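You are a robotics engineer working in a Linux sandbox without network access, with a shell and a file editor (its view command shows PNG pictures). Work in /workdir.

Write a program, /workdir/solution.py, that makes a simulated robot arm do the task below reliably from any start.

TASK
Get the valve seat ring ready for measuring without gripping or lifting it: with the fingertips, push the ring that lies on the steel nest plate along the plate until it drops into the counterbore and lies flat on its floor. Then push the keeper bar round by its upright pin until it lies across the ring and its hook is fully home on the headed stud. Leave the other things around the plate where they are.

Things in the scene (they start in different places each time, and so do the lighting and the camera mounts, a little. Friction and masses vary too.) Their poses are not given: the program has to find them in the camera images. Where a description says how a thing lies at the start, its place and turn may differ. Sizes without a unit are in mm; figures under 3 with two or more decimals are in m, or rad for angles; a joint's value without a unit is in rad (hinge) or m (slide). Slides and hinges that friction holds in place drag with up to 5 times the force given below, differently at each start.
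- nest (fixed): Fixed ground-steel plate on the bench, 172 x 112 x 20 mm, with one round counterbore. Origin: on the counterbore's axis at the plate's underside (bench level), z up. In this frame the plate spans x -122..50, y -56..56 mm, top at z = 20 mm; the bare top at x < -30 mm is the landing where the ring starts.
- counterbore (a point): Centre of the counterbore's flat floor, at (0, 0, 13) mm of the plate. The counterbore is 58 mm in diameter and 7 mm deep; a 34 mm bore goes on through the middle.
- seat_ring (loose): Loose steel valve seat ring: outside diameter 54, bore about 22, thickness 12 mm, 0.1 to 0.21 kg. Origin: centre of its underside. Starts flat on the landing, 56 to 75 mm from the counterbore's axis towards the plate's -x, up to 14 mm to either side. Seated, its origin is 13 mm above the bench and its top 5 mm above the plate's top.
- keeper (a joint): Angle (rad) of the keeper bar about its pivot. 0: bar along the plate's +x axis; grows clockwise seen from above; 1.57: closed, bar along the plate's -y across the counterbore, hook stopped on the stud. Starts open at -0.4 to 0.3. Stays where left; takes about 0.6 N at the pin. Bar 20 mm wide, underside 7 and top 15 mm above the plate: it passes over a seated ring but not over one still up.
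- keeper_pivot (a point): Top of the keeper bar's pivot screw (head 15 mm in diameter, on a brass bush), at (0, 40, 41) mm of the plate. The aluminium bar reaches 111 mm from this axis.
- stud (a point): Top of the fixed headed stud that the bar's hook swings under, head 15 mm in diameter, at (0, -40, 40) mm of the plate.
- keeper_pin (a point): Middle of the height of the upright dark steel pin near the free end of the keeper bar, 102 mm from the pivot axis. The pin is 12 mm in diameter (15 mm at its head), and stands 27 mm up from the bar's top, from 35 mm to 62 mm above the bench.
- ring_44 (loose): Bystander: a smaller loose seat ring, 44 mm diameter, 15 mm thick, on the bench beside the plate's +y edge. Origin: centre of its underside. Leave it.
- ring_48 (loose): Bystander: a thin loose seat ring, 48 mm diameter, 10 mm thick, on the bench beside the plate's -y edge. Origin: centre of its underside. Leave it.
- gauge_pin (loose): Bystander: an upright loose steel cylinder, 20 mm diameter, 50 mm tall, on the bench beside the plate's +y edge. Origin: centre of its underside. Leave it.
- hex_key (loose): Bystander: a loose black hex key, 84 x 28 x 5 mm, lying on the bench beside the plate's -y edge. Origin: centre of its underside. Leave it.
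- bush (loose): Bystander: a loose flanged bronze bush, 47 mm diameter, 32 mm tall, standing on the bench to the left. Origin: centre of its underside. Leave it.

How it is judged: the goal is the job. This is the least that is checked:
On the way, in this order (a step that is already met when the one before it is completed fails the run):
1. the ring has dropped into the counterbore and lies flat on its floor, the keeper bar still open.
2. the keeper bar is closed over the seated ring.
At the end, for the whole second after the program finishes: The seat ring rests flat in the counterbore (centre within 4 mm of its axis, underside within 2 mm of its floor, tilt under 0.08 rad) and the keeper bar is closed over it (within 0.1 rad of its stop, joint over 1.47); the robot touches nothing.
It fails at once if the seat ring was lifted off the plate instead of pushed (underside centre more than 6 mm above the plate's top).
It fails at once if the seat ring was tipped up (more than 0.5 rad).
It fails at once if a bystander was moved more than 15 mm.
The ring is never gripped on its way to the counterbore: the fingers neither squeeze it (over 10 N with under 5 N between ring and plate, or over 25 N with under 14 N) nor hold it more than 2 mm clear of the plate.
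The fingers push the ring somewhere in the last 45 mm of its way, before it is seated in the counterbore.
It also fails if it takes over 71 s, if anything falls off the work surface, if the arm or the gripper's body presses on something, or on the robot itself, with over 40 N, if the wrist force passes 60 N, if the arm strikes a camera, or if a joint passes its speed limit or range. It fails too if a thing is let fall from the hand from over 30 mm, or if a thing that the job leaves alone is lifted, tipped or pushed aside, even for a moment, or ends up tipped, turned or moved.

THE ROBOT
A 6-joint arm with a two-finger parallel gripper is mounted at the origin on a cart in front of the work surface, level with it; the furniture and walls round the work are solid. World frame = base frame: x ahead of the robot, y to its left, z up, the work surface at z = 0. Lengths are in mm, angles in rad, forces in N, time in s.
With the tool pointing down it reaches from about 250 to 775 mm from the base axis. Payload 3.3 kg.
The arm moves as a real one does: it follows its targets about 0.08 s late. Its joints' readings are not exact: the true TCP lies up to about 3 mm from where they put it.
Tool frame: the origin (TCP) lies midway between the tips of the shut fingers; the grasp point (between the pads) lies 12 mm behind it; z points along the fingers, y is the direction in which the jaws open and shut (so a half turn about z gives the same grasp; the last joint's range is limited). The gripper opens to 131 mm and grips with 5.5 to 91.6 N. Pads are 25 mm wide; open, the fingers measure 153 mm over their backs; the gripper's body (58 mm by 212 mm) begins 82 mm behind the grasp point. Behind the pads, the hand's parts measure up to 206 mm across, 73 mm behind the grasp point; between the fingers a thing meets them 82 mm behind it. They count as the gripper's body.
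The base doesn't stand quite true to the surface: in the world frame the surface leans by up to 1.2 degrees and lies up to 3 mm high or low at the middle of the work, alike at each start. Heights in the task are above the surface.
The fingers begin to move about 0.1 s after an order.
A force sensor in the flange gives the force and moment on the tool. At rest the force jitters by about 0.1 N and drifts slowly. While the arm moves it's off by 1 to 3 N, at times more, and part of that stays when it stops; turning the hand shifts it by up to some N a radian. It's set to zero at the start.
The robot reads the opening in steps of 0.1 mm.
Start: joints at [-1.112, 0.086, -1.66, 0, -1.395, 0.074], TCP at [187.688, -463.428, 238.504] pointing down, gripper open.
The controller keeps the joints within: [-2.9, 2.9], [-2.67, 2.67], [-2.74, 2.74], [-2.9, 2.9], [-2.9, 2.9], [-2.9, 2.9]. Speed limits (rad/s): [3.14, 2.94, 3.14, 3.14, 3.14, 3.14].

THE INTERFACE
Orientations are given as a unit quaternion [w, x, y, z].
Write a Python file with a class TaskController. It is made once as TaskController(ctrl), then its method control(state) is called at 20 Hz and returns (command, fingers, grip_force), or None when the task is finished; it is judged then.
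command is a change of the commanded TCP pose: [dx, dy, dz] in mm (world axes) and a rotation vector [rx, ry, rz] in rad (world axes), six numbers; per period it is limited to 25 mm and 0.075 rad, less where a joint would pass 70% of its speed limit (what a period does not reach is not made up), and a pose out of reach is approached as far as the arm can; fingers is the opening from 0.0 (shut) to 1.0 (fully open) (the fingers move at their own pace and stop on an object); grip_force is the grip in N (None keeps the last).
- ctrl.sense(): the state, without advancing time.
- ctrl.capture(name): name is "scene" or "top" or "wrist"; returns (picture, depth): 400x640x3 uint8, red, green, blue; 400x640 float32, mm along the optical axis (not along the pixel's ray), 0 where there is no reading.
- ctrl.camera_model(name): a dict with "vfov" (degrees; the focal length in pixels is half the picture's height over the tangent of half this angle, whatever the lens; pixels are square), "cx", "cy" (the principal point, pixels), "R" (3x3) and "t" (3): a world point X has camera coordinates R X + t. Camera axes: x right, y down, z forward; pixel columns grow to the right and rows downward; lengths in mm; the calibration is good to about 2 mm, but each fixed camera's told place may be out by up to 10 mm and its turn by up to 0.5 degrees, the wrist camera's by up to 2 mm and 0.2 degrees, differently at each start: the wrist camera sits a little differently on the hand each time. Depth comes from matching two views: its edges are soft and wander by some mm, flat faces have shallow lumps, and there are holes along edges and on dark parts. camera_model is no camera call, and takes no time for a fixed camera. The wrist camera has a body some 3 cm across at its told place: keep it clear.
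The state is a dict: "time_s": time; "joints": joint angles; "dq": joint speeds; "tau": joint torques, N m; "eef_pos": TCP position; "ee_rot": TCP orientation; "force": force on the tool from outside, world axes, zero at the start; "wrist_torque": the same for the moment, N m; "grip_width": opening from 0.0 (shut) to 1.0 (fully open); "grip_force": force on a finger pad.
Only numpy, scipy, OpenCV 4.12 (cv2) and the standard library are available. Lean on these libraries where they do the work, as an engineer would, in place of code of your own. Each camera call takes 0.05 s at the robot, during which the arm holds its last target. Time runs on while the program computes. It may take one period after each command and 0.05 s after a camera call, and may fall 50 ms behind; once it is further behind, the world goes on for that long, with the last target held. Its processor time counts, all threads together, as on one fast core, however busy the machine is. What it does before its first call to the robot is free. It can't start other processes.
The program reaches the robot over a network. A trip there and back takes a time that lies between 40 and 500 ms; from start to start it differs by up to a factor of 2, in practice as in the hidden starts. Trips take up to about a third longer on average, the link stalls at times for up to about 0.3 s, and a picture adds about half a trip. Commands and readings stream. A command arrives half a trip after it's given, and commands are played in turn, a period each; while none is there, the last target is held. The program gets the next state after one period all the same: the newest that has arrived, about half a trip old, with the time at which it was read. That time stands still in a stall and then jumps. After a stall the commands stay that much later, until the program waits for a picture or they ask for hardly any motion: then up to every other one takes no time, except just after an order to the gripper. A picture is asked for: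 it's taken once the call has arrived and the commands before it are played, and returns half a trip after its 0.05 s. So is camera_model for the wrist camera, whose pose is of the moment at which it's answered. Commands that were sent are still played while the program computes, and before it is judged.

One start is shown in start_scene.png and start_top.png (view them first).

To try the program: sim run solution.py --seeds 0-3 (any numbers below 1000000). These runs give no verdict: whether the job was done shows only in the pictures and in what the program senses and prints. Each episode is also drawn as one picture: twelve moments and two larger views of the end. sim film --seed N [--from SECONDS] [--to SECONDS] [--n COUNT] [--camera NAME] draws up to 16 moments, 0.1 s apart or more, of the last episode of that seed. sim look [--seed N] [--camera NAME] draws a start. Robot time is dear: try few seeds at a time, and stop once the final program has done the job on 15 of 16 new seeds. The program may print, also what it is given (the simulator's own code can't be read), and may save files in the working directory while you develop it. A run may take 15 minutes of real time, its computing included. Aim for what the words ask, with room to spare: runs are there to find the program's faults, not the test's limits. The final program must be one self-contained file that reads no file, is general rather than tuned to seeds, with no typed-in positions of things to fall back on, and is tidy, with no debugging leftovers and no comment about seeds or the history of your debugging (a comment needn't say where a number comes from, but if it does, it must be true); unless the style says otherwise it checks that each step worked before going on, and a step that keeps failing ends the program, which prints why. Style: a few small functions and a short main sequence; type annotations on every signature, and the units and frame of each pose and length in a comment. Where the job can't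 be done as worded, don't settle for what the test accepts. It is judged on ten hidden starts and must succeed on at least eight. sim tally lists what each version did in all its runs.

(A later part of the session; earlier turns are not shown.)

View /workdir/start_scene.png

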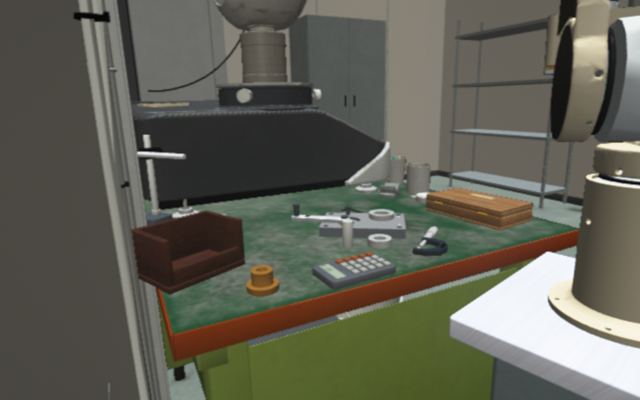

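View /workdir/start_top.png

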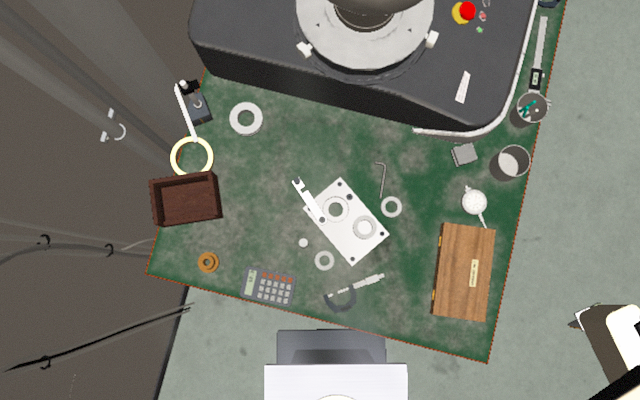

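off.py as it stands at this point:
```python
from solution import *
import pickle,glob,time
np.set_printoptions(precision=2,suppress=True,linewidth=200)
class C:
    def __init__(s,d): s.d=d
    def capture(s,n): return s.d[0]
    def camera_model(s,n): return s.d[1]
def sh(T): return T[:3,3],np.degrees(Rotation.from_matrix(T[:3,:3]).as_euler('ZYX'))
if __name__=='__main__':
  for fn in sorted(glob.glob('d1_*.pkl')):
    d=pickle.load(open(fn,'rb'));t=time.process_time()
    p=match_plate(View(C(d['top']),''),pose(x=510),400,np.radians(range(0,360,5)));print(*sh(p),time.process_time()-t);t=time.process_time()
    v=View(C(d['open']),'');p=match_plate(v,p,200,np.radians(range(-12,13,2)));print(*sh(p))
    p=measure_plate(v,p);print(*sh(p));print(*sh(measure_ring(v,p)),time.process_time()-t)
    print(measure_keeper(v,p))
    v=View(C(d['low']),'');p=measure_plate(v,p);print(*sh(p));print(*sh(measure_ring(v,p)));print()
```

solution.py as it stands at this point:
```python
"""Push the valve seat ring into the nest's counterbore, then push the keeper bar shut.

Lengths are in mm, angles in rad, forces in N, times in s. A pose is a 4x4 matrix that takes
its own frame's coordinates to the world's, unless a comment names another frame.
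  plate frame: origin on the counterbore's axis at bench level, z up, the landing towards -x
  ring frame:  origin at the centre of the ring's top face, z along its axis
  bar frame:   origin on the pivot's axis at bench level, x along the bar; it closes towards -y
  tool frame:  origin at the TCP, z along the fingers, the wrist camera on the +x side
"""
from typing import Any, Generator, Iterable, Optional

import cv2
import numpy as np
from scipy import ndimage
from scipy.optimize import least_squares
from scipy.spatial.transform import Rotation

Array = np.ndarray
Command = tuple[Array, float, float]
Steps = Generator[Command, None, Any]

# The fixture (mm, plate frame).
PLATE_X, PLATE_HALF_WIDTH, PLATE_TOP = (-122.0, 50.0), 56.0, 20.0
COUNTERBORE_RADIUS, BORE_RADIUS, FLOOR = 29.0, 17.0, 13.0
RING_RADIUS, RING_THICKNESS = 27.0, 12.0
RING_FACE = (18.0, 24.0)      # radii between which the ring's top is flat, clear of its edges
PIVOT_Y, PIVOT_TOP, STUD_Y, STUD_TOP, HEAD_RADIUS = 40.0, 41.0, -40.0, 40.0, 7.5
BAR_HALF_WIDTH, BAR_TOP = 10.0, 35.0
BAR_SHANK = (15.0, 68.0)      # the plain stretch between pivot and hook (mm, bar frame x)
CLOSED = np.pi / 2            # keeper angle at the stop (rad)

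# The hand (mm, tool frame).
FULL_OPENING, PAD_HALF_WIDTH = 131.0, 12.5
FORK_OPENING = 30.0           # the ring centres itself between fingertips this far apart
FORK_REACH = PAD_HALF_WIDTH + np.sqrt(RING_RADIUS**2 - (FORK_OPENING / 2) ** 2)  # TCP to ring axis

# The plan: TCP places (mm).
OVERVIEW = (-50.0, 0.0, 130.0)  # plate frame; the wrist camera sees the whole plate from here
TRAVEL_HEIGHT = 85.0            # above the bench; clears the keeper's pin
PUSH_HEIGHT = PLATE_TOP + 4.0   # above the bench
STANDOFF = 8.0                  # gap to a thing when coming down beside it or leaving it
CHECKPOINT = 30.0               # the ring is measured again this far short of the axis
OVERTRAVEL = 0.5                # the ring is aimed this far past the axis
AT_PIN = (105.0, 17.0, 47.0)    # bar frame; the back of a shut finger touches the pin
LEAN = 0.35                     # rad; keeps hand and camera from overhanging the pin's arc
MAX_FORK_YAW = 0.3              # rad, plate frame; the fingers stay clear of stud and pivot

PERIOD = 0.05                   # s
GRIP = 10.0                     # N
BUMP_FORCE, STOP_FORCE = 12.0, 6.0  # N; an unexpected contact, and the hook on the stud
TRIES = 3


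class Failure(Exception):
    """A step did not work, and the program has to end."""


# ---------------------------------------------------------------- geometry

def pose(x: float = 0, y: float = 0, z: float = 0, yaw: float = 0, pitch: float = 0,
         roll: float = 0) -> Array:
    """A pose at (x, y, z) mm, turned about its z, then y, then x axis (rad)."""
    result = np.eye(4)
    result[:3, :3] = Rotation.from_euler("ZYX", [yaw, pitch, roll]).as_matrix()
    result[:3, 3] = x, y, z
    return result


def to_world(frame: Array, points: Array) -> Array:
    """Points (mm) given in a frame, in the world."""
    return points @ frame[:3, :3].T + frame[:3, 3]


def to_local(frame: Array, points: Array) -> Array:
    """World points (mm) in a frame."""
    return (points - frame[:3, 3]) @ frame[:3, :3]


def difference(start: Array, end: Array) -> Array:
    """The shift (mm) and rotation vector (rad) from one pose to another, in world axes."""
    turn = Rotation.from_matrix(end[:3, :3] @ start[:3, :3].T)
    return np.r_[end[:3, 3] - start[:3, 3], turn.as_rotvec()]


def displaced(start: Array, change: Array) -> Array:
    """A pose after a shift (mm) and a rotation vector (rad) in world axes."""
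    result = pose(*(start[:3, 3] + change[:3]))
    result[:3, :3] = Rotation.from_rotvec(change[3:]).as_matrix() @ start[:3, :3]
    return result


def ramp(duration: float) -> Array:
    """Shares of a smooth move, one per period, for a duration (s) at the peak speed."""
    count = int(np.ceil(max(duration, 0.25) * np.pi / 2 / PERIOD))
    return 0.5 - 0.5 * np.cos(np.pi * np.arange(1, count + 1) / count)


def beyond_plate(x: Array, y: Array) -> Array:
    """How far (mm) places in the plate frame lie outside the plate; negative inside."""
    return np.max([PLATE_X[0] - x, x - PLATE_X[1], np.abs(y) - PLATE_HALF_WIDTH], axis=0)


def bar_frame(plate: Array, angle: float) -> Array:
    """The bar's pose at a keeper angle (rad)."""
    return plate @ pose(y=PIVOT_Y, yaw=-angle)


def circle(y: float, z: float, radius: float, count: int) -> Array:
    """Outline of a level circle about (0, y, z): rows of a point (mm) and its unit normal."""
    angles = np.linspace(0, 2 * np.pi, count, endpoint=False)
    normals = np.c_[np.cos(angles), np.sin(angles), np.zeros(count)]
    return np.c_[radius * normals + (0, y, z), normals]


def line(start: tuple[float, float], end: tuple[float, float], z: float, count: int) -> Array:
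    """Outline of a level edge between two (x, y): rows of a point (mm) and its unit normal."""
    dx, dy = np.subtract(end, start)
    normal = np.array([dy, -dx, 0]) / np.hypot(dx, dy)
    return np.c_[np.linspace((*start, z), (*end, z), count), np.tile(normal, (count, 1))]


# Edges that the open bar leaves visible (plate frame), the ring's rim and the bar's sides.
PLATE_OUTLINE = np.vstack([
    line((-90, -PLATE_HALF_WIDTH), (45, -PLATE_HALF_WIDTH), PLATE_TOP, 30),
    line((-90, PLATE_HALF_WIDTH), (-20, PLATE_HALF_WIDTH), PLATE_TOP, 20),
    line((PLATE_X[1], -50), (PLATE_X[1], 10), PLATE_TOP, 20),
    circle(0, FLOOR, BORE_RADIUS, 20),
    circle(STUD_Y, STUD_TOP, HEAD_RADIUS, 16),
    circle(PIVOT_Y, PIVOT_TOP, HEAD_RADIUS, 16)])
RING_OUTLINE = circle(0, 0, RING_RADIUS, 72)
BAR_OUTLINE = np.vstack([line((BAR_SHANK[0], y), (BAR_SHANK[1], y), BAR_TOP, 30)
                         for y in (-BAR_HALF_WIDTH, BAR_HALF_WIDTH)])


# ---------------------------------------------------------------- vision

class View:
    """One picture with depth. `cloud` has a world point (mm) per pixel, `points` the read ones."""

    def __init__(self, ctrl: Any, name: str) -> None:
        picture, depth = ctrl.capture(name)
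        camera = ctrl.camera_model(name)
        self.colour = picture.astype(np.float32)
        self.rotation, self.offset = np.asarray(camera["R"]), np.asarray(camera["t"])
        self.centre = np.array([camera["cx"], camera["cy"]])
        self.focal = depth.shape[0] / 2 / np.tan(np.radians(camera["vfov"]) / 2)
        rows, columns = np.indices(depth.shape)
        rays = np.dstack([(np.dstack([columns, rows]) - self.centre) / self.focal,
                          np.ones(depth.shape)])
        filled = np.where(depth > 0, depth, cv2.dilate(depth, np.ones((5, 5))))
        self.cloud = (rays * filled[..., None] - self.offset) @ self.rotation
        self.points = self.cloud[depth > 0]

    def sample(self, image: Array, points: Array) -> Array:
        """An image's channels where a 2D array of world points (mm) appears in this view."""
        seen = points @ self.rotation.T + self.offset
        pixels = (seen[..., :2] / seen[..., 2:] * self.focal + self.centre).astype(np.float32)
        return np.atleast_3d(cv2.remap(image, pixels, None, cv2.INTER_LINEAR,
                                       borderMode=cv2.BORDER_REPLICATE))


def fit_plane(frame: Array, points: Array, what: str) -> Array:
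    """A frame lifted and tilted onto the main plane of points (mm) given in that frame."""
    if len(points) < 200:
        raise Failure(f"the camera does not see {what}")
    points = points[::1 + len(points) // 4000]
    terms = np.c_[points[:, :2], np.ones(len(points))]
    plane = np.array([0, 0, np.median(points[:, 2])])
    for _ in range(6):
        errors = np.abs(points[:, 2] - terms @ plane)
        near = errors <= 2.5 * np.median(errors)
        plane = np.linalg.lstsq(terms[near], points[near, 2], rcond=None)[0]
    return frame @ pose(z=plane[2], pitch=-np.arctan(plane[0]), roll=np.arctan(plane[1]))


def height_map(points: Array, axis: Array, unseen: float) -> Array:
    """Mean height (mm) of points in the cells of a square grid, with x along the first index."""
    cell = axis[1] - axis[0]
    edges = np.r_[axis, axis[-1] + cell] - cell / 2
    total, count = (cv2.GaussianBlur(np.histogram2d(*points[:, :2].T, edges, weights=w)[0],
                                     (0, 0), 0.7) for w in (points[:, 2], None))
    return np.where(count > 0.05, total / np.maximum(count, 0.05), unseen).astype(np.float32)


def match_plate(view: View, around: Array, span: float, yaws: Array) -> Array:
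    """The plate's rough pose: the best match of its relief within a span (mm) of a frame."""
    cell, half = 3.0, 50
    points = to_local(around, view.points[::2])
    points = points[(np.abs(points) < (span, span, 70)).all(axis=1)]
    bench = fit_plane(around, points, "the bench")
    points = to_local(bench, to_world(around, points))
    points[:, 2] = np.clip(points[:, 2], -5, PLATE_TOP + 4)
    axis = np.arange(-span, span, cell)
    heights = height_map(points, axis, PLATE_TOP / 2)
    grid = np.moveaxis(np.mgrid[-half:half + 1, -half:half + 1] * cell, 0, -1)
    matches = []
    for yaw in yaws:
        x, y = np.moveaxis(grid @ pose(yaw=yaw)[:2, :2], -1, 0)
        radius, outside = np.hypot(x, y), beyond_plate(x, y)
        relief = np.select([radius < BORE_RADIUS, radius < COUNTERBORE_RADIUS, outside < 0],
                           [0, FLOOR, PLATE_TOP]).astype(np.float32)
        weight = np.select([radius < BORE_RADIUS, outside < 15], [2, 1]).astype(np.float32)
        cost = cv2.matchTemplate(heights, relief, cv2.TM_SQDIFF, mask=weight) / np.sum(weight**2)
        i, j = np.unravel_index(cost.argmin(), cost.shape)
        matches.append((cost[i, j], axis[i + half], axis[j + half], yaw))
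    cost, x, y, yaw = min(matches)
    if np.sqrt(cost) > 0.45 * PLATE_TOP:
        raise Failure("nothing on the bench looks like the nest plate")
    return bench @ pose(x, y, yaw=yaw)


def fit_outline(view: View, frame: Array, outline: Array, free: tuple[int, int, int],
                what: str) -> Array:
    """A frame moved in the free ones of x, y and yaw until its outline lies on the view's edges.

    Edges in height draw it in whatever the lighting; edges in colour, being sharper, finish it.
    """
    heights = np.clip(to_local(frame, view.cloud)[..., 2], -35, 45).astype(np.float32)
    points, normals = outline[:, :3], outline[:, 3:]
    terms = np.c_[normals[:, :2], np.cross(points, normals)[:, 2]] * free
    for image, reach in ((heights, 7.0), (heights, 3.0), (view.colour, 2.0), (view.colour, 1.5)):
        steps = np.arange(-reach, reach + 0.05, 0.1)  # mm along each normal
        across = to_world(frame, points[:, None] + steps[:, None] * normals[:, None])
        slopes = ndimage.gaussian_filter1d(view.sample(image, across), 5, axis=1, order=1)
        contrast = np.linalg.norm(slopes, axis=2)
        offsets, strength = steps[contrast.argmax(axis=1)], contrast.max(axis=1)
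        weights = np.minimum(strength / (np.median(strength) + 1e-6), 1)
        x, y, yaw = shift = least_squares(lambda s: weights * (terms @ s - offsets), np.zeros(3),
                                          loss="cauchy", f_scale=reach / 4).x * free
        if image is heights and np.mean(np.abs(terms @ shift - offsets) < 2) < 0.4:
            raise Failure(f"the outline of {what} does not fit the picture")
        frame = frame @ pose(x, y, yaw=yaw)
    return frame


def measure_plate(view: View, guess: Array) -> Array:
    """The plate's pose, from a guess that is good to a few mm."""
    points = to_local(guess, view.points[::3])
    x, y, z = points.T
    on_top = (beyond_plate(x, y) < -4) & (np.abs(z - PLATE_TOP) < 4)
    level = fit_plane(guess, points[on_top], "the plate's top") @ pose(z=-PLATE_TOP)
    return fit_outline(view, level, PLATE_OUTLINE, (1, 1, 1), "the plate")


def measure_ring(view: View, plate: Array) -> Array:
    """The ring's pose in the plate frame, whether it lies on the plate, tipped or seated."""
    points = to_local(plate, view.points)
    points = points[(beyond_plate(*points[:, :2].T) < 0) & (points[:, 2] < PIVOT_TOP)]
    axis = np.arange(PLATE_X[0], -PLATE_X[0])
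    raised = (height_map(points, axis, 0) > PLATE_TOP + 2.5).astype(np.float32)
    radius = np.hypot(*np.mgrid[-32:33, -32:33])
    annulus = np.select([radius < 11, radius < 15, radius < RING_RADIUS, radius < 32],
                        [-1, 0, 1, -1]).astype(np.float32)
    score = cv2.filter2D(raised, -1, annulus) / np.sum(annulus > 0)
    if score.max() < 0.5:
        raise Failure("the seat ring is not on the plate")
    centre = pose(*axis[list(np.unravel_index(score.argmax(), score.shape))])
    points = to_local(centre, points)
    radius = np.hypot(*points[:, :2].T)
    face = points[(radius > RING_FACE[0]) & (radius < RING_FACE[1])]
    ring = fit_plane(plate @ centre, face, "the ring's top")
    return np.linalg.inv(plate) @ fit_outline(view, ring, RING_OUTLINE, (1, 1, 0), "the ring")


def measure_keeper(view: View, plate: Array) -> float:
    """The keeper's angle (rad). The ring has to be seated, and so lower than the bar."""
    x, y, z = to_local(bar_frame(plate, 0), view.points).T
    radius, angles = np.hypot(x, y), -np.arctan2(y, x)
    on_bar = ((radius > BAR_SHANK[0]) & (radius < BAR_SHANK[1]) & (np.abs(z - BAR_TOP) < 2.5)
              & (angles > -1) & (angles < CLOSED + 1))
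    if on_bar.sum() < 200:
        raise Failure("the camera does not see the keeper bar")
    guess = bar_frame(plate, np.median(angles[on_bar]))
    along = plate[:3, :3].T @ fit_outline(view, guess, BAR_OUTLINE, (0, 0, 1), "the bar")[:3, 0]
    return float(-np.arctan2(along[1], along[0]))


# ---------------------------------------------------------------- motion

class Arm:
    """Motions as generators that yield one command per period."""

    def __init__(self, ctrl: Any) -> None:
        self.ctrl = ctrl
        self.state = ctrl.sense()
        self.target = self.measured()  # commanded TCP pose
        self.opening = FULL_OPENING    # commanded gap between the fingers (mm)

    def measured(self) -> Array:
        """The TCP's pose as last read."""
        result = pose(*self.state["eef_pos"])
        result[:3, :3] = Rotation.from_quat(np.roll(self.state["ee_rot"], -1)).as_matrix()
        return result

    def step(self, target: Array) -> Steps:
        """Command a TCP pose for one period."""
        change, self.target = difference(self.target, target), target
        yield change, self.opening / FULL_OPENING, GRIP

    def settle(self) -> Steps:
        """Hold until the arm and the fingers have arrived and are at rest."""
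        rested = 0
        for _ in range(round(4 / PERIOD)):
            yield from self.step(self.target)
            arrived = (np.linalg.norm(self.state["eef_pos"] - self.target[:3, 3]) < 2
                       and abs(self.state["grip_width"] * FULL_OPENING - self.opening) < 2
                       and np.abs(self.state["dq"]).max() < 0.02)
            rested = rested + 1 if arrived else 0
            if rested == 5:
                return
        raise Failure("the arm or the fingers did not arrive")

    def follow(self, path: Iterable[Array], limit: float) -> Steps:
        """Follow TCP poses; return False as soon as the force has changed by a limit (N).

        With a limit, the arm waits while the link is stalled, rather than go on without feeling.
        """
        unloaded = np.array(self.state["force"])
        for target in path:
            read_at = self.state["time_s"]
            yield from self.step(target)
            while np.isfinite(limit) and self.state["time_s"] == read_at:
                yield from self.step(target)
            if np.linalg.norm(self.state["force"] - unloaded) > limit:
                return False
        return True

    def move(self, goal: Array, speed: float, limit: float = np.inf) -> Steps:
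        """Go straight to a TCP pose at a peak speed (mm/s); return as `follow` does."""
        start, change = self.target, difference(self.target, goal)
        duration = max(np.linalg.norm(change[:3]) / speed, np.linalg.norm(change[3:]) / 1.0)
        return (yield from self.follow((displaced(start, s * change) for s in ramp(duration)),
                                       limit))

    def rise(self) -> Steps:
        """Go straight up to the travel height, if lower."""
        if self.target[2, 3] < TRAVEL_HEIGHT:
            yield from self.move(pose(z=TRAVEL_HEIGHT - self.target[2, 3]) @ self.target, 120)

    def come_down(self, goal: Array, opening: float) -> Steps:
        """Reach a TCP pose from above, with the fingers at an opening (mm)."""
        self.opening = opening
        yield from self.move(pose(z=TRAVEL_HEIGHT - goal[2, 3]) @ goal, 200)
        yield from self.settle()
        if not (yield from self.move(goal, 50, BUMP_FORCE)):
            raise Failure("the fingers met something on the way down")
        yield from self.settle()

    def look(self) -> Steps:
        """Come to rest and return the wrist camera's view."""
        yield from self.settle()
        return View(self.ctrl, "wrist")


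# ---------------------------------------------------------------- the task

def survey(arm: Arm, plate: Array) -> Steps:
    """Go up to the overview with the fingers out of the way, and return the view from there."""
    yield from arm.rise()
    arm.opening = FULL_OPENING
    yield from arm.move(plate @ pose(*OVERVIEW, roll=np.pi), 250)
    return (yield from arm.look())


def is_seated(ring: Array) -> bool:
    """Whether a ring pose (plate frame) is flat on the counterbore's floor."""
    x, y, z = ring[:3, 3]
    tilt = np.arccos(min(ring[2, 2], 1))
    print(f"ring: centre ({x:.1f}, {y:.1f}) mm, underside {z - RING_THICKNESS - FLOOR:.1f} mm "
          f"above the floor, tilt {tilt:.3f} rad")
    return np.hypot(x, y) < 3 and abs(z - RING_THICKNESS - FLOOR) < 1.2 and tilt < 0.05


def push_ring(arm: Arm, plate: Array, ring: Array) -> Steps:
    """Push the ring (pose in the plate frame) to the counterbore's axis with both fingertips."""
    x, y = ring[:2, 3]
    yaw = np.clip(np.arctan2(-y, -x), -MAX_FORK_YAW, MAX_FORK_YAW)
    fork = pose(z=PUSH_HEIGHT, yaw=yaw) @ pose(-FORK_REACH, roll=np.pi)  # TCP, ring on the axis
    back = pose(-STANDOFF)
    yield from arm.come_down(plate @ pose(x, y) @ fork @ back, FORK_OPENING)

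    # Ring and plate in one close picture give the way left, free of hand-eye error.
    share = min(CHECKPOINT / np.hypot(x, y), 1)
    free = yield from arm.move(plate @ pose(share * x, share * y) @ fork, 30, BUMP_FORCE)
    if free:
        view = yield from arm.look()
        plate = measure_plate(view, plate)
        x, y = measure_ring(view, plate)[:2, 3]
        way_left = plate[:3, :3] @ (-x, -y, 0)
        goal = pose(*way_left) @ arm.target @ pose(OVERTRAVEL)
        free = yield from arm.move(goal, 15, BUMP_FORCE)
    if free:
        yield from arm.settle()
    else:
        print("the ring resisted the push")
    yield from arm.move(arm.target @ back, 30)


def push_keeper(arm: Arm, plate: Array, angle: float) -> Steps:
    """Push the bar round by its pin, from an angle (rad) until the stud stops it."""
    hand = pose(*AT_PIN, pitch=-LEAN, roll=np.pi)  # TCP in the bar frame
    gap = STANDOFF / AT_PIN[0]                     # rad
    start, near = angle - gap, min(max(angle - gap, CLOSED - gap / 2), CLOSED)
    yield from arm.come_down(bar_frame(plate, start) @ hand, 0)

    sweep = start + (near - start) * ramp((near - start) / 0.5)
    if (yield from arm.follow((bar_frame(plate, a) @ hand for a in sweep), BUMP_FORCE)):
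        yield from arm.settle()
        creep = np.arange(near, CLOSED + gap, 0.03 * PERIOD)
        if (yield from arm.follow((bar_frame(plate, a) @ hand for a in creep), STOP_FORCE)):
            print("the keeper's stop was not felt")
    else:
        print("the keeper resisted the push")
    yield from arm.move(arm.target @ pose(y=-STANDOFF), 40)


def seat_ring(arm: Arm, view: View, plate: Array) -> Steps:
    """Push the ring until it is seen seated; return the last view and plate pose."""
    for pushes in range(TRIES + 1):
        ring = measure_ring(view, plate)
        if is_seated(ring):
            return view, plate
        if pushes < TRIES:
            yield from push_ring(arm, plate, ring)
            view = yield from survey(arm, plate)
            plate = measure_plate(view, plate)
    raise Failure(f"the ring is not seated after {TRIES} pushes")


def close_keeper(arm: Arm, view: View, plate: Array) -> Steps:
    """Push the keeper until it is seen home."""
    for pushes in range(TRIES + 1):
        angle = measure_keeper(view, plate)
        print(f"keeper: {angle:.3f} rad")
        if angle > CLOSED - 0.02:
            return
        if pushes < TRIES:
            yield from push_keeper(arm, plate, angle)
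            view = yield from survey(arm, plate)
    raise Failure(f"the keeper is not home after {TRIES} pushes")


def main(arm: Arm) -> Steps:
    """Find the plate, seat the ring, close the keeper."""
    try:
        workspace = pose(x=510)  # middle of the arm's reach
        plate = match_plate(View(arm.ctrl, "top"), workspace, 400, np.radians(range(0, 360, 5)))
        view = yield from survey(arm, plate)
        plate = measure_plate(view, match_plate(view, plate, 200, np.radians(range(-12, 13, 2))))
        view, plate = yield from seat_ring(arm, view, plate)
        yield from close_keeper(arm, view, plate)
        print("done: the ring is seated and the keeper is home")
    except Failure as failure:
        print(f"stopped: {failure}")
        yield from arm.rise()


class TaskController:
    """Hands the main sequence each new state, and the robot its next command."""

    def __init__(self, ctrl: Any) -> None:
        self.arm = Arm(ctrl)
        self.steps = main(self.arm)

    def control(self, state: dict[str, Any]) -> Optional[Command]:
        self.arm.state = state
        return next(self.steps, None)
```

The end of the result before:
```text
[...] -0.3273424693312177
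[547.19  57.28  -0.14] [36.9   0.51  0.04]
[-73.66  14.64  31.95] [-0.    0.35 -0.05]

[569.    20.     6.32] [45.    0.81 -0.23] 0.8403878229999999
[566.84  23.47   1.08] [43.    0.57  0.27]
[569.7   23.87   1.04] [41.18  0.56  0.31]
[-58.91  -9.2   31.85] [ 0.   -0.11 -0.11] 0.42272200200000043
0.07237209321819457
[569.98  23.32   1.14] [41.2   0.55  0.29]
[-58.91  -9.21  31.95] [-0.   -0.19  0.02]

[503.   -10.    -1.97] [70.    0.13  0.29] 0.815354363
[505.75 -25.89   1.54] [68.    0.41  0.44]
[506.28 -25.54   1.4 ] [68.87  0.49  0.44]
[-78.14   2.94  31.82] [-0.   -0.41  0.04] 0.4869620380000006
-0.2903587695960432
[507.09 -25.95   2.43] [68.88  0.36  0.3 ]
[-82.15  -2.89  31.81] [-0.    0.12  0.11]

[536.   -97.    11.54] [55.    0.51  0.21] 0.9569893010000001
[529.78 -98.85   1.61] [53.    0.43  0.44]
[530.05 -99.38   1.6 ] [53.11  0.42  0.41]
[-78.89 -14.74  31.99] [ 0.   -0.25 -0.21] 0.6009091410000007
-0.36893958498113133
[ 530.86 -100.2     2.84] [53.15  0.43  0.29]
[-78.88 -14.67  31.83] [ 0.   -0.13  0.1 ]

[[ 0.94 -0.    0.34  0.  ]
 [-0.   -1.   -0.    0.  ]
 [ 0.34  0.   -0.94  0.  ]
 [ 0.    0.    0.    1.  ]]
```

```bash
cd /workdir; python3 - <<'E'
s=open('solution.py').read()
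s=s.replace("""    raised = (height_map(points, axis, 0) > PLATE_TOP + 2.5).astype(np.float32)
""","""    level = PLATE_TOP + 2.5  # halfway up a seated ring; unseen cells count neither way
    raised = np.sign(height_map(points, axis, level) - level)
""").replace("""/ np.sum(annulus > 0)
    if score.max() < 0.5:""","""/ np.abs(annulus).sum()
    if score.max() < 0.4:""")
open('solution.py','w').write(s)
E
python3 off.py | grep -A1 -B1 '^\[-'|head -60
cat > dbg_tail.py <<'E'

import pickle as _pk, time as _tm
_TC=TaskController
class _Ctl:
    def __init__(s,c): s.c=c; s.views=[]
    def sense(s): return s.c.sense()
    def capture(s,n): s.last=s.c.capture(n); return s.last
    def camera_model(s,n):
        m=s.c.camera_model(n); s.views.append((s.last,m,s.c.sense())); return m
_mr=measure_ring
def measure_ring(v,p):
    r=_mr(v,p); print('  ring',r[:3,3].round(2),'plate',p[:3,3].round(2),round(np.degrees(np.arctan2(p[1,0],p[0,0])),2)); _plates.append(p); return r
_plates=[]
class TaskController:
    def __init__(s,c): s.c=_Ctl(c); s.t=_TC(s.c); s.log=[]
    def control(s,st):
        r=s.t.control(st)
        g=s.t.steps; names=[]
        while g is not None and getattr(g,'gi_frame',None) is not None:
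            names.append(g.gi_code.co_name); g=g.gi_yieldfrom
        s.log.append((st,s.t.arm.target.copy(),names))
        if r is None:
            fn='log_%d.pkl'%(_tm.time()*1000%1e9); print(fn)
            _pk.dump(dict(log=s.log,views=s.c.views,plates=_plates),open(fn,'wb'))
        return r
E
cat solution.py dbg_tail.py > dbg.py; sim run dbg.py --seeds 0-1
```

```text
[546.98  57.81  -0.17] [36.92  0.49  0.18]
[-73.68  14.62  31.8 ] [-0.   -0.25  0.02] 0.4275007639999999
-0.3273424693312177
[547.19  57.28  -0.14] [36.9   0.51  0.04]
[-73.66  14.64  31.95] [-0.    0.35 -0.05]

--
[569.7   23.87   1.04] [41.18  0.56  0.31]
[-58.91  -9.2   31.85] [ 0.   -0.11 -0.11] 0.445981583
0.07237209321819457
[569.98  23.32   1.14] [41.2   0.55  0.29]
[-58.91  -9.21  31.95] [-0.   -0.19  0.02]

--
[506.28 -25.54   1.4 ] [68.87  0.49  0.44]
[-78.14   2.94  31.82] [-0.   -0.41  0.04] 0.38561219199999996
-0.2903587695960432
[507.09 -25.95   2.43] [68.88  0.36  0.3 ]
[-82.15  -2.89  31.81] [-0.    0.12  0.11]

--
[530.05 -99.38   1.6 ] [53.11  0.42  0.41]
[-78.89 -14.74  31.99] [ 0.   -0.25 -0.21] 0.4156975620000001
-0.36893958498113133
[ 530.86 -100.2     2.84] [53.15  0.43  0.29]
[-78.88 -14.67  31.83] [ 0.   -0.13  0.1 ]

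seed 0: ran (38.51 s, 0.61 s of it while the program computed)
  peaks (forces smoothed over 0.04 s; joint_speed as a share of its limit): {'wrist_N': 14.62, 'joint_speed': 0.4}
  printed:
      ring [-78.87 -14.81  31.87] plate [530.32 -99.55   1.82] 53.1
    ring: centre (-78.9, -14.8) mm, underside 6.9 mm above the floor, tilt 0.008 rad
      ring [-33.37  -5.91  31.93] plate [ 531.02 -100.36    2.16] 53.11
      ring [ 0.1   0.52 24.84] plate [529.91 -99.51   1.62] 53.14
    ring: centre (0.1, 0.5) mm, underside -0.2 mm above the floor, tilt 0.002 rad
    keeper: -0.368 rad
    keeper: 1.578 rad
    done: the ring is seated and the keeper is home
    log_216929953.pkl
seed 1: ran (38.02 s, 0.64 s of it while the program computed)
  peaks (forces smoothed over 0.04 s; joint_speed as a share of its limit): {'wrist_N': 9.39, 'joint_speed': 0.39}
  printed:
      ring [-78.13   2.98  31.9 ] plate [506.69 -25.56   1.67] 68.86
    ring: centre (-78.1, 3.0) mm, underside 6.9 mm above the floor, tilt 0.007 rad
      ring [-33.59   2.57  31.96] plate [506.68 -26.04   1.77] 68.91
      ring [-1.49  0.08 24.91] plate [506.33 -25.4    1.45] 68.91
    ring: centre (-1.5, 0.1) mm, underside -0.1 mm above the floor, tilt 0.008 rad
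    keeper: -0.289 rad
    keeper: 1.579 rad
    done: the ring is seated and the keeper is home
    log_216928732.pkl
seed 0 drawn, picture: /workdir/pics/film_12_0.png
seed 1 drawn, picture: /workdir/pics/film_12_1.png
2 run
```

```bash
cd /workdir; cat > an.py <<'E'
import sys,pickle
from off import *
def load(fn): return pickle.load(open(fn,'rb'))
def meas(st):
    T=pose(*st['eef_pos']);T[:3,:3]=Rotation.from_quat(np.roll(st['ee_rot'],-1)).as_matrix();return T
hand=np.array([[x,y,-94] for x in(-29,29) for y in(-106,106)]+[[67+x,-4+y,-184+z] for x in(-20,20) for y in(-20,20) for z in (-20,20)],float)
def clear(d):
    return min(((718+.25*W[:,1]-W[:,0])*.97).min() for W in (to_world(meas(st),hand) for st,_,_ in d['log']))
if __name__=='__main__':
  for fn in sys.argv[2:]:
    d=load(fn);P=d['plates'][-1];print(fn,'clearance',clear(d));last=None
    for i,(st,T,names) in enumerate(d['log']):
        if not (('push_ring' in names or 'push_keeper' in names)): continue
        if names!=last: print(names[2:]);last=names
        if i%int(sys.argv[1]): continue
        L=to_local(P,st['eef_pos']);C_=to_local(P,T[:3,3]);M=meas(st)
        ang=lambda L:-np.arctan2(L[1]-40,L[0])+np.arctan2(17,105)
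        print('  %.2f'%st['time_s'],L,C_,'F tool',st['force']@M[:3,:3], '%.3f %.3f'%(ang(L),ang(C_)) if 'push_keeper' in names else '')
E
python3 an.py 3 log_216929953.pkl
```

View /workdir/pics/film_12_0.png

```text
log_216929953.pkl clearance 48.9274538748235
['push_ring', 'come_down', 'move', 'follow', 'step']
  4.47 [-44.3   -4.35 140.45] [-44.85  -4.55 139.55] F tool [-8.14 -0.79  0.36] 
  5.27 [-44.17  -4.63 140.7 ] [-55.41  -7.03 131.69] F tool [-8.38 -0.6   0.19] 
  5.42 [-43.92  -5.19 140.45] [-75.17 -11.66 117.  ] F tool [-8.   -1.35  0.21] 
  5.58 [-49.92  -9.16 136.4 ] [-97.47 -16.89 100.43] F tool [-7.34 -1.18 -1.46] 
  5.70 [-65.67 -12.31 124.66] [-114.79  -20.95   87.55] F tool [-8.13 -0.84 -0.89] 
  5.87 [-91.03 -17.96 105.85] [-121.29  -22.48   82.72] F tool [-9.4  -0.26 -0.16] 
['push_ring', 'come_down', 'settle', 'step']
  6.01 [-109.56  -21.99   92.04] [-121.29  -22.48   82.72] F tool [-8.25 -1.45 -0.11] 
  6.16 [-119.8   -23.83   84.33] [-121.29  -22.48   82.72] F tool [-9.07 -1.66  0.28] 
  6.33 [-120.89  -23.45   83.42] [-121.29  -22.48   82.72] F tool [-8.63 -1.16 -0.19] 
['push_ring', 'come_down', 'move', 'follow', 'step']
  6.47 [-121.03  -22.99   83.06] [-121.29  -22.48   82.61] F tool [-8.46 -1.46 -0.21] 
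  6.62 [-121.37  -22.72   82.8 ] [-121.28  -22.49   81.05] F tool [-8.1  -1.47 -0.14] 
  6.76 [-121.65  -22.68   82.72] [-121.26  -22.52   77.71] F tool [-8.24 -1.43 -0.22] 
  6.92 [-121.63  -23.03   82.26] [-121.22  -22.55   72.8 ] F tool [-8.46 -1.81 -0.29] 
  7.06 [-121.31  -23.36   80.55] [-121.18  -22.6    66.65] F tool [-8.54 -1.58 -0.54] 
  7.22 [-121.33  -23.05   74.93] [-121.13  -22.65   59.65] F tool [-8.07 -1.8  -0.06] 
  7.37 [-121.32  -22.82   68.33] [-121.08  -22.71   52.26] F tool [-8.23 -1.36 -0.28] 
  7.51 [-121.29  -22.84   61.72] [-121.03  -22.77   44.94] F tool [-8.04 -1.77 -0.02] 
  7.66 [-121.24  -22.81   54.68] [-120.98  -22.82   38.18] F tool [-8.55 -1.55 -0.12] 
  7.80 [-121.16  -22.93   47.79] [-120.94  -22.86   32.4 ] F tool [-7.89 -1.39 -0.18] 
  7.96 [-121.1   -22.89   40.31] [-120.91  -22.9    27.99] F tool [-8.6  -1.73 -0.04] 
  8.11 [-121.05  -22.94   34.22] [-120.89  -22.92   25.22] F tool [-8.39 -1.29 -0.34] 
  8.27 [-121.02  -22.98   29.19] [-120.89  -22.92   24.28] F tool [-8.4  -1.51 -0.07] 
['push_ring', 'come_down', 'settle', 'step']
  8.40 [-120.98  -23.01   26.31] [-120.89  -22.92   24.28] F tool [-8.79 -1.5  -0.38] 
  8.57 [-120.97  -23.04   24.7 ] [-120.89  -22.92   24.28] F tool [-8.53 -1.34  0.05] 
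['push_ring', 'move', 'follow', 'step']
  8.72 [-120.96  -23.06   24.65] [-120.85  -22.92   24.28] F tool [-8.48 -1.34 -0.23] 
  8.87 [-120.97  -23.08   24.66] [-120.28  -22.81   24.28] F tool [-8.45 -1.46 -0.05] 
  9.03 [-120.96  -23.06   24.66] [-119.04  -22.58   24.28] F tool [-8.47 -1.36 -0.24] 
  9.18 [-120.96  -23.06   24.66] [-117.17  -22.23   24.28] F tool [-8.54 -1.44 -0.34] 
  9.32 [-120.97  -23.06   24.65] [-114.7   -21.77   24.27] F tool [-8.5  -1.38 -0.13] 
  9.45 [-119.88  -22.81   24.66] [-111.7   -21.21   24.27] F tool [-8.73 -1.46 -0.2 ] 
  9.62 [-116.41  -21.94   24.55] [-109.44  -20.78   24.27] F tool [-8.46 -0.83 -0.24] 
  9.76 [-113.92  -21.14   24.2 ] [-105.71  -20.09   24.27] F tool [-9.03 -1.07  0.02] 
  9.91 [-110.66  -20.2    23.95] [-101.66  -19.33   24.27] F tool [-8.85 -1.62  0.03] 
  10.07 [-106.95  -19.13   23.71] [-97.39 -18.53  24.26] F tool [-8.75 -1.36  0.05] 
  10.21 [-103.23  -18.88   23.93] [-92.99 -17.71  24.26] F tool [-8.97 -2.03  0.63] 
  10.37 [-98.52 -18.83  24.39] [-88.58 -16.88  24.26] F tool [-9.43 -1.41  0.39] 
  10.52 [-94.03 -18.35  24.54] [-84.26 -16.07  24.26] F tool [-8.97 -1.48  0.39] 
  10.67 [-89.57 -17.76  24.64] [-80.12 -15.3   24.25] F tool [-9.02 -0.69 -0.33] 
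  10.82 [-85.16 -17.12  24.66] [-76.28 -14.58  24.25] F tool [-9.56 -1.43  0.27] 
  10.97 [-80.9  -15.95  24.68] [-72.81 -13.93  24.25] F tool [-9.18 -1.05  0.39] 
  11.09 [-77.89 -15.27  24.68] [-69.81 -13.37  24.25] F tool [-9.31 -1.22  0.53] 
  11.26 [-73.96 -14.44  24.69] [-67.34 -12.91  24.24] F tool [-9.61 -1.62  0.28] 
  11.42 [-70.56 -13.72  24.67] [-65.47 -12.56  24.24] F tool [-9.5  -1.25  0.89] 
  11.56 [-68.11 -13.23  24.66] [-64.23 -12.33  24.24] F tool [-9.06 -1.58  0.11] 
  11.72 [-65.89 -12.8   24.66] [-63.67 -12.22  24.24] F tool [-8.99 -1.13 -0.08] 
['push_ring', 'look', 'settle', 'step']
  11.86 [-64.67 -12.58  24.67] [-63.63 -12.21  24.24] F tool [-8.87 -1.39  0.11] 
  12.02 [-63.9  -12.43  24.67] [-63.63 -12.21  24.24] F tool [-8.85 -1.02  0.68] 
['push_ring', 'move', 'follow', 'step']
  12.77 [-63.68 -12.34  24.64] [-63.49 -12.19  24.24] F tool [-8.87 -0.87  0.32] 
  12.91 [-63.68 -12.36  24.65] [-63.07 -12.11  24.24] F tool [-8.87 -0.98  0.41] 
  13.06 [-63.69 -12.36  24.64] [-62.37 -11.99  24.24] F tool [-8.76 -0.94  0.51] 
  13.21 [-63.26 -12.22  24.65] [-61.42 -11.82  24.24] F tool [-8.87 -0.95  0.23] 
  13.35 [-62.51 -12.27  24.73] [-60.22 -11.61  24.24] F tool [-9.1  -1.28  0.09] 
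  13.52 [-61.49 -12.07  24.61] [-58.8  -11.36  24.24] F tool [-8.7  -1.79 -0.15] 
  13.67 [-60.49 -11.75  24.64] [-57.17 -11.07  24.24] F tool [-9.04 -1.28  0.17] 
  13.81 [-59.23 -11.54  24.63] [-55.37 -10.76  24.24] F tool [-9.25 -1.65 -0.05] 
  13.97 [-57.49 -11.32  24.64] [-53.43 -10.41  24.24] F tool [-9.25 -2.09 -0.43] 
  14.09 [-56.09 -10.97  24.66] [-51.37 -10.05  24.24] F tool [-9.04 -1.9  -0.08] 
  14.26 [-53.97 -10.61  24.64] [-49.24  -9.67  24.24] F tool [-9.17 -1.54  0.21] 
  14.38 [-52.28 -10.33  24.65] [-47.06  -9.29  24.24] F tool [-9.4  -1.25  0.04] 
  14.56 [-49.82  -9.92  24.66] [-44.88  -8.9   24.23] F tool [-9.35 -1.33 -0.18] 
  14.71 [-47.66  -9.55  24.67] [-42.72  -8.52  24.23] F tool [-9.02 -1.46 -0.05] 
  14.87 [-45.36  -9.16  24.67] [-40.64  -8.15  24.23] F tool [-9.23 -1.52  0.18] 
  15.02 [-43.29  -8.82  24.67] [-38.65  -7.8   24.23] F tool [-9.28 -1.57  0.29] 
  15.16 [-41.35  -8.38  24.62] [-36.8   -7.48  24.23] F tool [-8.92 -1.94  0.23] 
  15.32 [-39.22  -8.04  24.63] [-35.11  -7.18  24.23] F tool [-9.2  -1.22  0.26] 
  15.47 [-37.25  -7.7   24.65] [-33.62  -6.91  24.23] F tool [-9.07 -1.49  0.34] 
  15.62 [-35.63  -7.43  24.65] [-32.34  -6.69  24.23] F tool [-8.64 -0.67 -0.21] 
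  15.77 [-34.09  -7.17  24.67] [-31.3   -6.51  24.23] F tool [-8.83 -1.04  0.01] 
  15.91 [-32.84  -6.92  24.64] [-30.52  -6.37  24.23] F tool [-8.21 -1.75  0.38] 
  16.07 [-31.68  -6.75  24.66] [-30.01  -6.28  24.23] F tool [-8.69 -1.21  0.3 ] 
  16.22 [-30.84  -6.6   24.65] [-29.78  -6.24  24.23] F tool [-8.71 -1.51  0.05] 
['push_ring', 'settle', 'step']
  16.38 [-30.26  -6.49  24.65] [-29.76  -6.23  24.23] F tool [-9.09 -1.75  0.12] 
  16.52 [-29.99  -6.45  24.66] [-29.76  -6.23  24.23] F tool [-8.57 -1.73 -0.16] 
['push_ring', 'move', 'follow', 'step']
  16.66 [-29.94  -6.43  24.64] [-31.73  -6.6   24.23] F tool [-8.67 -1.46  0.06] 
  16.82 [-29.95  -6.45  24.65] [-35.66  -7.34  24.23] F tool [-8.51 -1.43  0.2 ] 
  16.96 [-29.94  -6.45  24.67] [-37.62  -7.7   24.23] F tool [-8.81 -1.6   0.17] 
['push_keeper', 'come_down', 'move', 'follow', 'step']
  19.05 [-49.85  -0.5  131.12] [-49.35   0.42 130.06] F tool [-8.2   0.02  0.15] 2.620 2.626
  19.86 [-49.86  -0.43 130.91] [-43.     5.09 127.88] F tool [-8.   -0.24 -0.07] 2.621 2.620
  19.99 [-49.83  -0.43 130.92] [-29.71  14.84 123.32] F tool [-8.05  0.11 -0.05] 2.620 2.599
  20.16 [-46.07   5.46 126.87] [-10.99  28.58 116.91] F tool [-9.87  0.32 -0.23] 2.659 2.497
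  20.30 [-33.78  14.34 121.87] [ 11.08  44.77 109.34] F tool [-8.15 -0.76 -0.65] 2.652 -0.247
  20.46 [-14.36  28.37 115.86] [ 34.    61.6  101.49] F tool [-8.83 -1.56 -0.43] 2.622 -0.405
  20.60 [  6.02  43.46 108.96] [55.21 77.17 94.22] F tool [-8.2  -0.23 -0.42] -0.361 -0.432
  20.76 [ 29.26  60.23 101.64] [72.33 89.73 88.35] F tool [-9.47 -2.59  1.05] -0.444 -0.442
  20.90 [50.16 74.68 96.92] [83.44 97.89 84.54] F tool [-8.9  -1.99 -0.15] -0.444 -0.446
  21.03 [66.6  86.47 91.77] [ 87.28 100.71  83.23] F tool [-8.44 -2.94 -0.99] -0.449 -0.447
['push_keeper', 'come_down', 'settle', 'step']
  21.22 [81.59 97.56 86.25] [ 87.28 100.71  83.23] F tool [-8.16 -1.35 -2.  ] -0.454 -0.447
  21.36 [ 86.29 100.37  84.31] [ 87.28 100.71  83.23] F tool [-7.8  -2.68 -1.96] -0.450 -0.447
  21.51 [ 86.82 100.55  83.94] [ 87.28 100.71  83.23] F tool [-8.08 -2.73 -1.47] -0.448 -0.447
['push_keeper', 'come_down', 'move', 'follow', 'step']
  21.67 [ 86.99 100.49  83.95] [ 87.28 100.71  83.06] F tool [-8.19 -2.42 -1.24] -0.447 -0.447
  21.80 [ 87.05 100.57  83.72] [ 87.3  100.69  80.59] F tool [-8.05 -2.34 -1.47] -0.447 -0.447
  21.94 [ 87.07 100.6   83.52] [ 87.33 100.65  75.56] F tool [-7.93 -2.54 -1.67] -0.448 -0.446
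  22.09 [ 87.31 100.08  82.37] [ 87.38 100.6   68.8 ] F tool [-8.14 -2.49 -2.2 ] -0.442 -0.446
  22.15 [ 87.36 100.13  80.97] [ 87.4  100.58  66.35] F tool [-8.11 -2.73 -1.44] -0.442 -0.446
  22.40 [ 87.17 100.79  71.34] [ 87.43 100.54  61.43] F tool [-7.97 -2.92 -0.93] -0.448 -0.445
  22.56 [ 87.5  100.17  69.66] [ 87.48 100.49  54.67] F tool [-8.15 -2.27 -2.58] -0.442 -0.444
  22.68 [ 87.47 100.43  65.84] [ 87.51 100.45  49.64] F tool [-8.66 -2.83 -1.99] -0.444 -0.444
  22.85 [ 87.5  100.54  57.58] [ 87.53 100.43  47.17] F tool [-7.78 -2.26 -1.26] -0.445 -0.444
['push_keeper', 'come_down', 'settle', 'step']
  23.01 [ 87.47 100.71  51.16] [ 87.53 100.43  47.  ] F tool [-7.97 -3.35 -1.79] -0.446 -0.444
  23.16 [ 87.58 100.64  47.89] [ 87.53 100.43  47.  ] F tool [-8.07 -3.02 -1.47] -0.445 -0.444
  23.30 [ 87.64 100.58  47.26] [ 87.53 100.43  47.  ] F tool [-7.91 -2.84 -1.63] -0.444 -0.444
['push_keeper', 'follow', 'step']
  23.46 [ 87.64 100.56  47.28] [ 87.61 100.32  47.  ] F tool [-7.95 -2.81 -1.82] -0.444 -0.442
  23.59 [ 87.64 100.57  47.27] [88.   99.75 47.  ] F tool [-7.95 -2.67 -1.75] -0.444 -0.436
  23.75 [ 87.64 100.56  47.28] [88.72 98.68 47.  ] F tool [-7.98 -3.19 -1.53] -0.444 -0.424
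  23.90 [87.94 99.85 47.25] [89.74 97.11 47.  ] F tool [-7.94 -2.63 -1.41] -0.437 -0.406
  24.05 [88.46 98.82 47.13] [91.03 95.02 47.  ] F tool [-8.01 -2.73 -1.01] -0.426 -0.383
  24.06 [88.49 98.76 47.1 ] [91.51 94.22 47.  ] F tool [-8.37 -2.73 -0.92] -0.426 -0.374
  24.36 [89.49 96.34 46.57] [92.55 92.43 47.  ] F tool [-8.32 -2.58 -1.59] -0.401 -0.355
  24.51 [89.77 95.49 46.53] [94.25 89.31 47.  ] F tool [-8.55 -2.75 -2.17] -0.393 -0.322
  24.66 [90.53 93.68 46.37] [96.07 85.66 47.  ] F tool [-7.78 -3.06 -1.62] -0.375 -0.283
  24.80 [91.98 91.54 46.78] [97.94 81.49 47.  ] F tool [-9.01 -4.38 -1.23] -0.350 -0.240
  24.96 [94.25 88.17 47.06] [99.8  76.79 47.  ] F tool [-9.1  -3.84 -0.94] -0.312 -0.193
  25.11 [96.43 84.3  47.28] [101.57  71.59  47.  ] F tool [-9.47 -3.32 -0.57] -0.270 -0.141
  25.24 [98.37 80.47 47.41] [103.17  65.9   47.  ] F tool [-10.15  -2.19  -2.28] -0.230 -0.085
  25.41 [100.97  75.34  47.57] [104.52  59.75  47.  ] F tool [-8.67 -3.4  -1.36] -0.176 -0.026
  25.56 [103.13  70.19  47.67] [105.55  53.2   47.  ] F tool [-9.18 -2.63 -1.25] -0.124 0.036
  25.70 [104.56  64.69  47.68] [106.18  46.29  47.  ] F tool [-9.59 -2.87 -2.64] -0.071 0.101
  25.86 [105.89  58.11  47.67] [106.36  39.08  47.  ] F tool [-8.68 -2.23 -1.91] -0.009 0.169
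  26.01 [106.79  51.45  47.67] [106.04  31.65  47.  ] F tool [-9.2  -2.27 -2.63] 0.054 0.239
  26.14 [107.24  45.24  47.67] [105.17  24.08  47.  ] F tool [-8.95 -0.78 -0.97] 0.112 0.311
  26.32 [107.31  36.77  47.67] [103.73  16.45  47.  ] F tool [-8.92 -1.13 -1.99] 0.191 0.384
  26.46 [106.82  29.74  47.67] [101.71   8.86  47.  ] F tool [-8.34 -1.02 -1.95] 0.256 0.458
  26.59 [105.91  23.02  47.77] [99.11  1.38 47.  ] F tool [-8.8  -1.19 -2.12] 0.319 0.532
  26.76 [104.27  14.53  48.11] [95.96 -5.88 47.  ] F tool [-8.59 -0.11  0.05] 0.400 0.607
  26.91 [102.23   6.8   48.64] [ 92.3  -12.86  47.  ] F tool [-7.28 -1.47  0.35] 0.475 0.681
  26.92 [102.09   6.36  48.67] [ 90.97 -15.11  47.  ] F tool [-7.31 -0.98  0.38] 0.479 0.705
  27.20 [96.76 -7.63 50.14] [ 88.18 -19.49  47.  ] F tool [-7.34  0.54 -0.61] 0.618 0.754
  27.36 [ 94.89 -11.56  50.61] [ 83.66 -25.69  47.  ] F tool [-7.16 -0.45  0.34] 0.658 0.826
  27.52 [ 91.79 -16.78  50.65] [ 78.82 -31.42  47.  ] F tool [-5.55 -0.93 -0.7 ] 0.715 0.897
  27.66 [ 87.76 -22.68  50.68] [ 73.74 -36.65  47.  ] F tool [-6.11 -0.23 -0.45] 0.781 0.965
  27.81 [ 83.1  -28.63  50.64] [ 68.52 -41.36  47.  ] F tool [-5.53 -0.01 -1.  ] 0.851 1.031
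  27.95 [ 78.41 -33.85  50.65] [ 63.22 -45.54  47.  ] F tool [-6.04  1.26 -1.2 ] 0.916 1.095
  28.12 [ 72.73 -39.47  50.67] [ 57.96 -49.19  47.  ] F tool [-5.87  0.29 -0.95] 0.990 1.155
  28.24 [ 68.38 -43.24  50.68] [ 52.8  -52.34  47.  ] F tool [-6.16  0.74 -0.04] 1.044 1.212
  28.41 [ 62.61 -47.79  50.71] [ 47.83 -55.    47.  ] F tool [-5.37  1.29 -0.9 ] 1.112 1.265
  28.42 [ 62.33 -48.02  50.72] [ 46.23 -55.79  47.  ] F tool [-5.9   0.91 -1.4 ] 1.115 1.282
  28.71 [ 54.1  -55.22  51.25] [ 44.67 -56.53  47.  ] F tool [-4.52  0.5  -0.25] 1.215 1.298
  28.87 [ 52.3  -55.33  50.13] [ 40.18 -58.49  47.  ] F tool [-3.13  0.26 -0.82] 1.230 1.344
  29.01 [ 47.88 -57.29  49.53] [ 36.06 -60.07  47.  ] F tool [-2.04  0.55 -1.03] 1.274 1.385
  29.16 [ 45.41 -57.74  48.85] [ 32.36 -61.32  47.  ] F tool [-0.93  0.52 -0.47] 1.296 1.422
  29.31 [ 40.88 -59.57  48.64] [ 29.13 -62.3   47.  ] F tool [-2.57  0.88 -1.45] 1.342 1.454
  29.46 [ 36.74 -61.    48.48] [ 26.41 -63.04  47.  ] F tool [-2.34  0.11 -0.67] 1.382 1.480
  29.58 [ 33.58 -61.92  48.34] [ 24.21 -63.57  47.  ] F tool [-2.55  0.15 -0.39] 1.413 1.502
  29.74 [ 29.65 -62.55  47.89] [ 22.57 -63.94  47.  ] F tool [-1.36 -0.52 -0.  ] 1.450 1.517
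  29.91 [ 26.15 -62.83  47.15] [ 21.51 -64.17  47.  ] F tool [-1.62 -0.25  0.58] 1.482 1.528
  30.05 [ 23.89 -63.03  46.81] [ 21.02 -64.27  47.  ] F tool [-1.12 -0.05  0.2 ] 1.503 1.532
['push_keeper', 'settle', 'step']
  30.15 [ 22.66 -63.14  46.66] [ 20.99 -64.28  47.  ] F tool [-1.3   0.4  -0.45] 1.515 1.533
  30.37 [ 20.95 -63.27  46.47] [ 20.99 -64.28  47.  ] F tool [-1.04  0.01  0.18] 1.531 1.533
  30.51 [ 20.66 -63.45  46.63] [ 20.99 -64.28  47.  ] F tool [-2.32  0.15  1.05] 1.534 1.533
  30.66 [ 20.7  -63.56  46.7 ] [ 20.99 -64.28  47.  ] F tool [-2.43  0.59  0.97] 1.534 1.533
['push_keeper', 'follow', 'step']
  30.82 [ 20.84 -63.97  47.06] [ 20.67 -64.34  47.  ] F tool [-2.24  1.32  0.59] 1.533 1.536
  30.96 [ 20.93 -64.11  47.21] [ 20.2  -64.43  47.  ] F tool [-2.02  1.7   0.24] 1.533 1.540
  31.12 [ 20.87 -64.29  47.33] [ 19.73 -64.52  47.  ] F tool [-2.28  1.59  0.88] 1.534 1.545
  31.24 [ 20.76 -64.55  47.5 ] [ 19.26 -64.61  47.  ] F tool [-2.66  0.29  1.07] 1.535 1.549
  31.41 [ 20.19 -64.56  47.58] [ 18.79 -64.69  47.  ] F tool [-2.66  0.12  1.31] 1.541 1.554
  31.55 [ 19.73 -64.66  47.52] [ 18.32 -64.78  47.  ] F tool [-2.43  0.25  0.64] 1.545 1.558
  31.71 [ 19.24 -64.76  47.49] [ 17.85 -64.86  47.  ] F tool [-2.8   0.27  0.6 ] 1.550 1.563
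  31.82 [ 18.89 -64.8   47.49] [ 17.38 -64.94  47.  ] F tool [-2.14 -0.03  0.34] 1.553 1.567
  32.01 [ 18.29 -64.89  47.49] [ 17.22 -64.96  47.  ] F tool [-2.45  0.12  0.3 ] 1.559 1.569
  32.15 [ 18.24 -64.91  47.47] [ 16.75 -65.04  47.  ] F tool [-2.13 -0.43  0.22] 1.559 1.573
  32.30 [ 17.98 -65.    47.45] [ 16.27 -65.11  47.  ] F tool [-3.05 -3.5  -0.1 ] 1.562 1.578
['push_keeper', 'move', 'follow', 'step']
  32.45 [ 17.86 -65.11  47.55] [ 16.26 -65.17  47.  ] F tool [-4.81 -5.48  0.34] 1.563 1.578
  32.62 [ 17.69 -65.21  47.52] [ 19.96 -65.2   47.  ] F tool [-5.8  -7.64 -0.39] 1.565 1.544
  32.74 [ 17.58 -65.27  47.53] [ 23.65 -65.24  47.  ] F tool [ -7.16 -10.26  -1.07] 1.566 1.510
```

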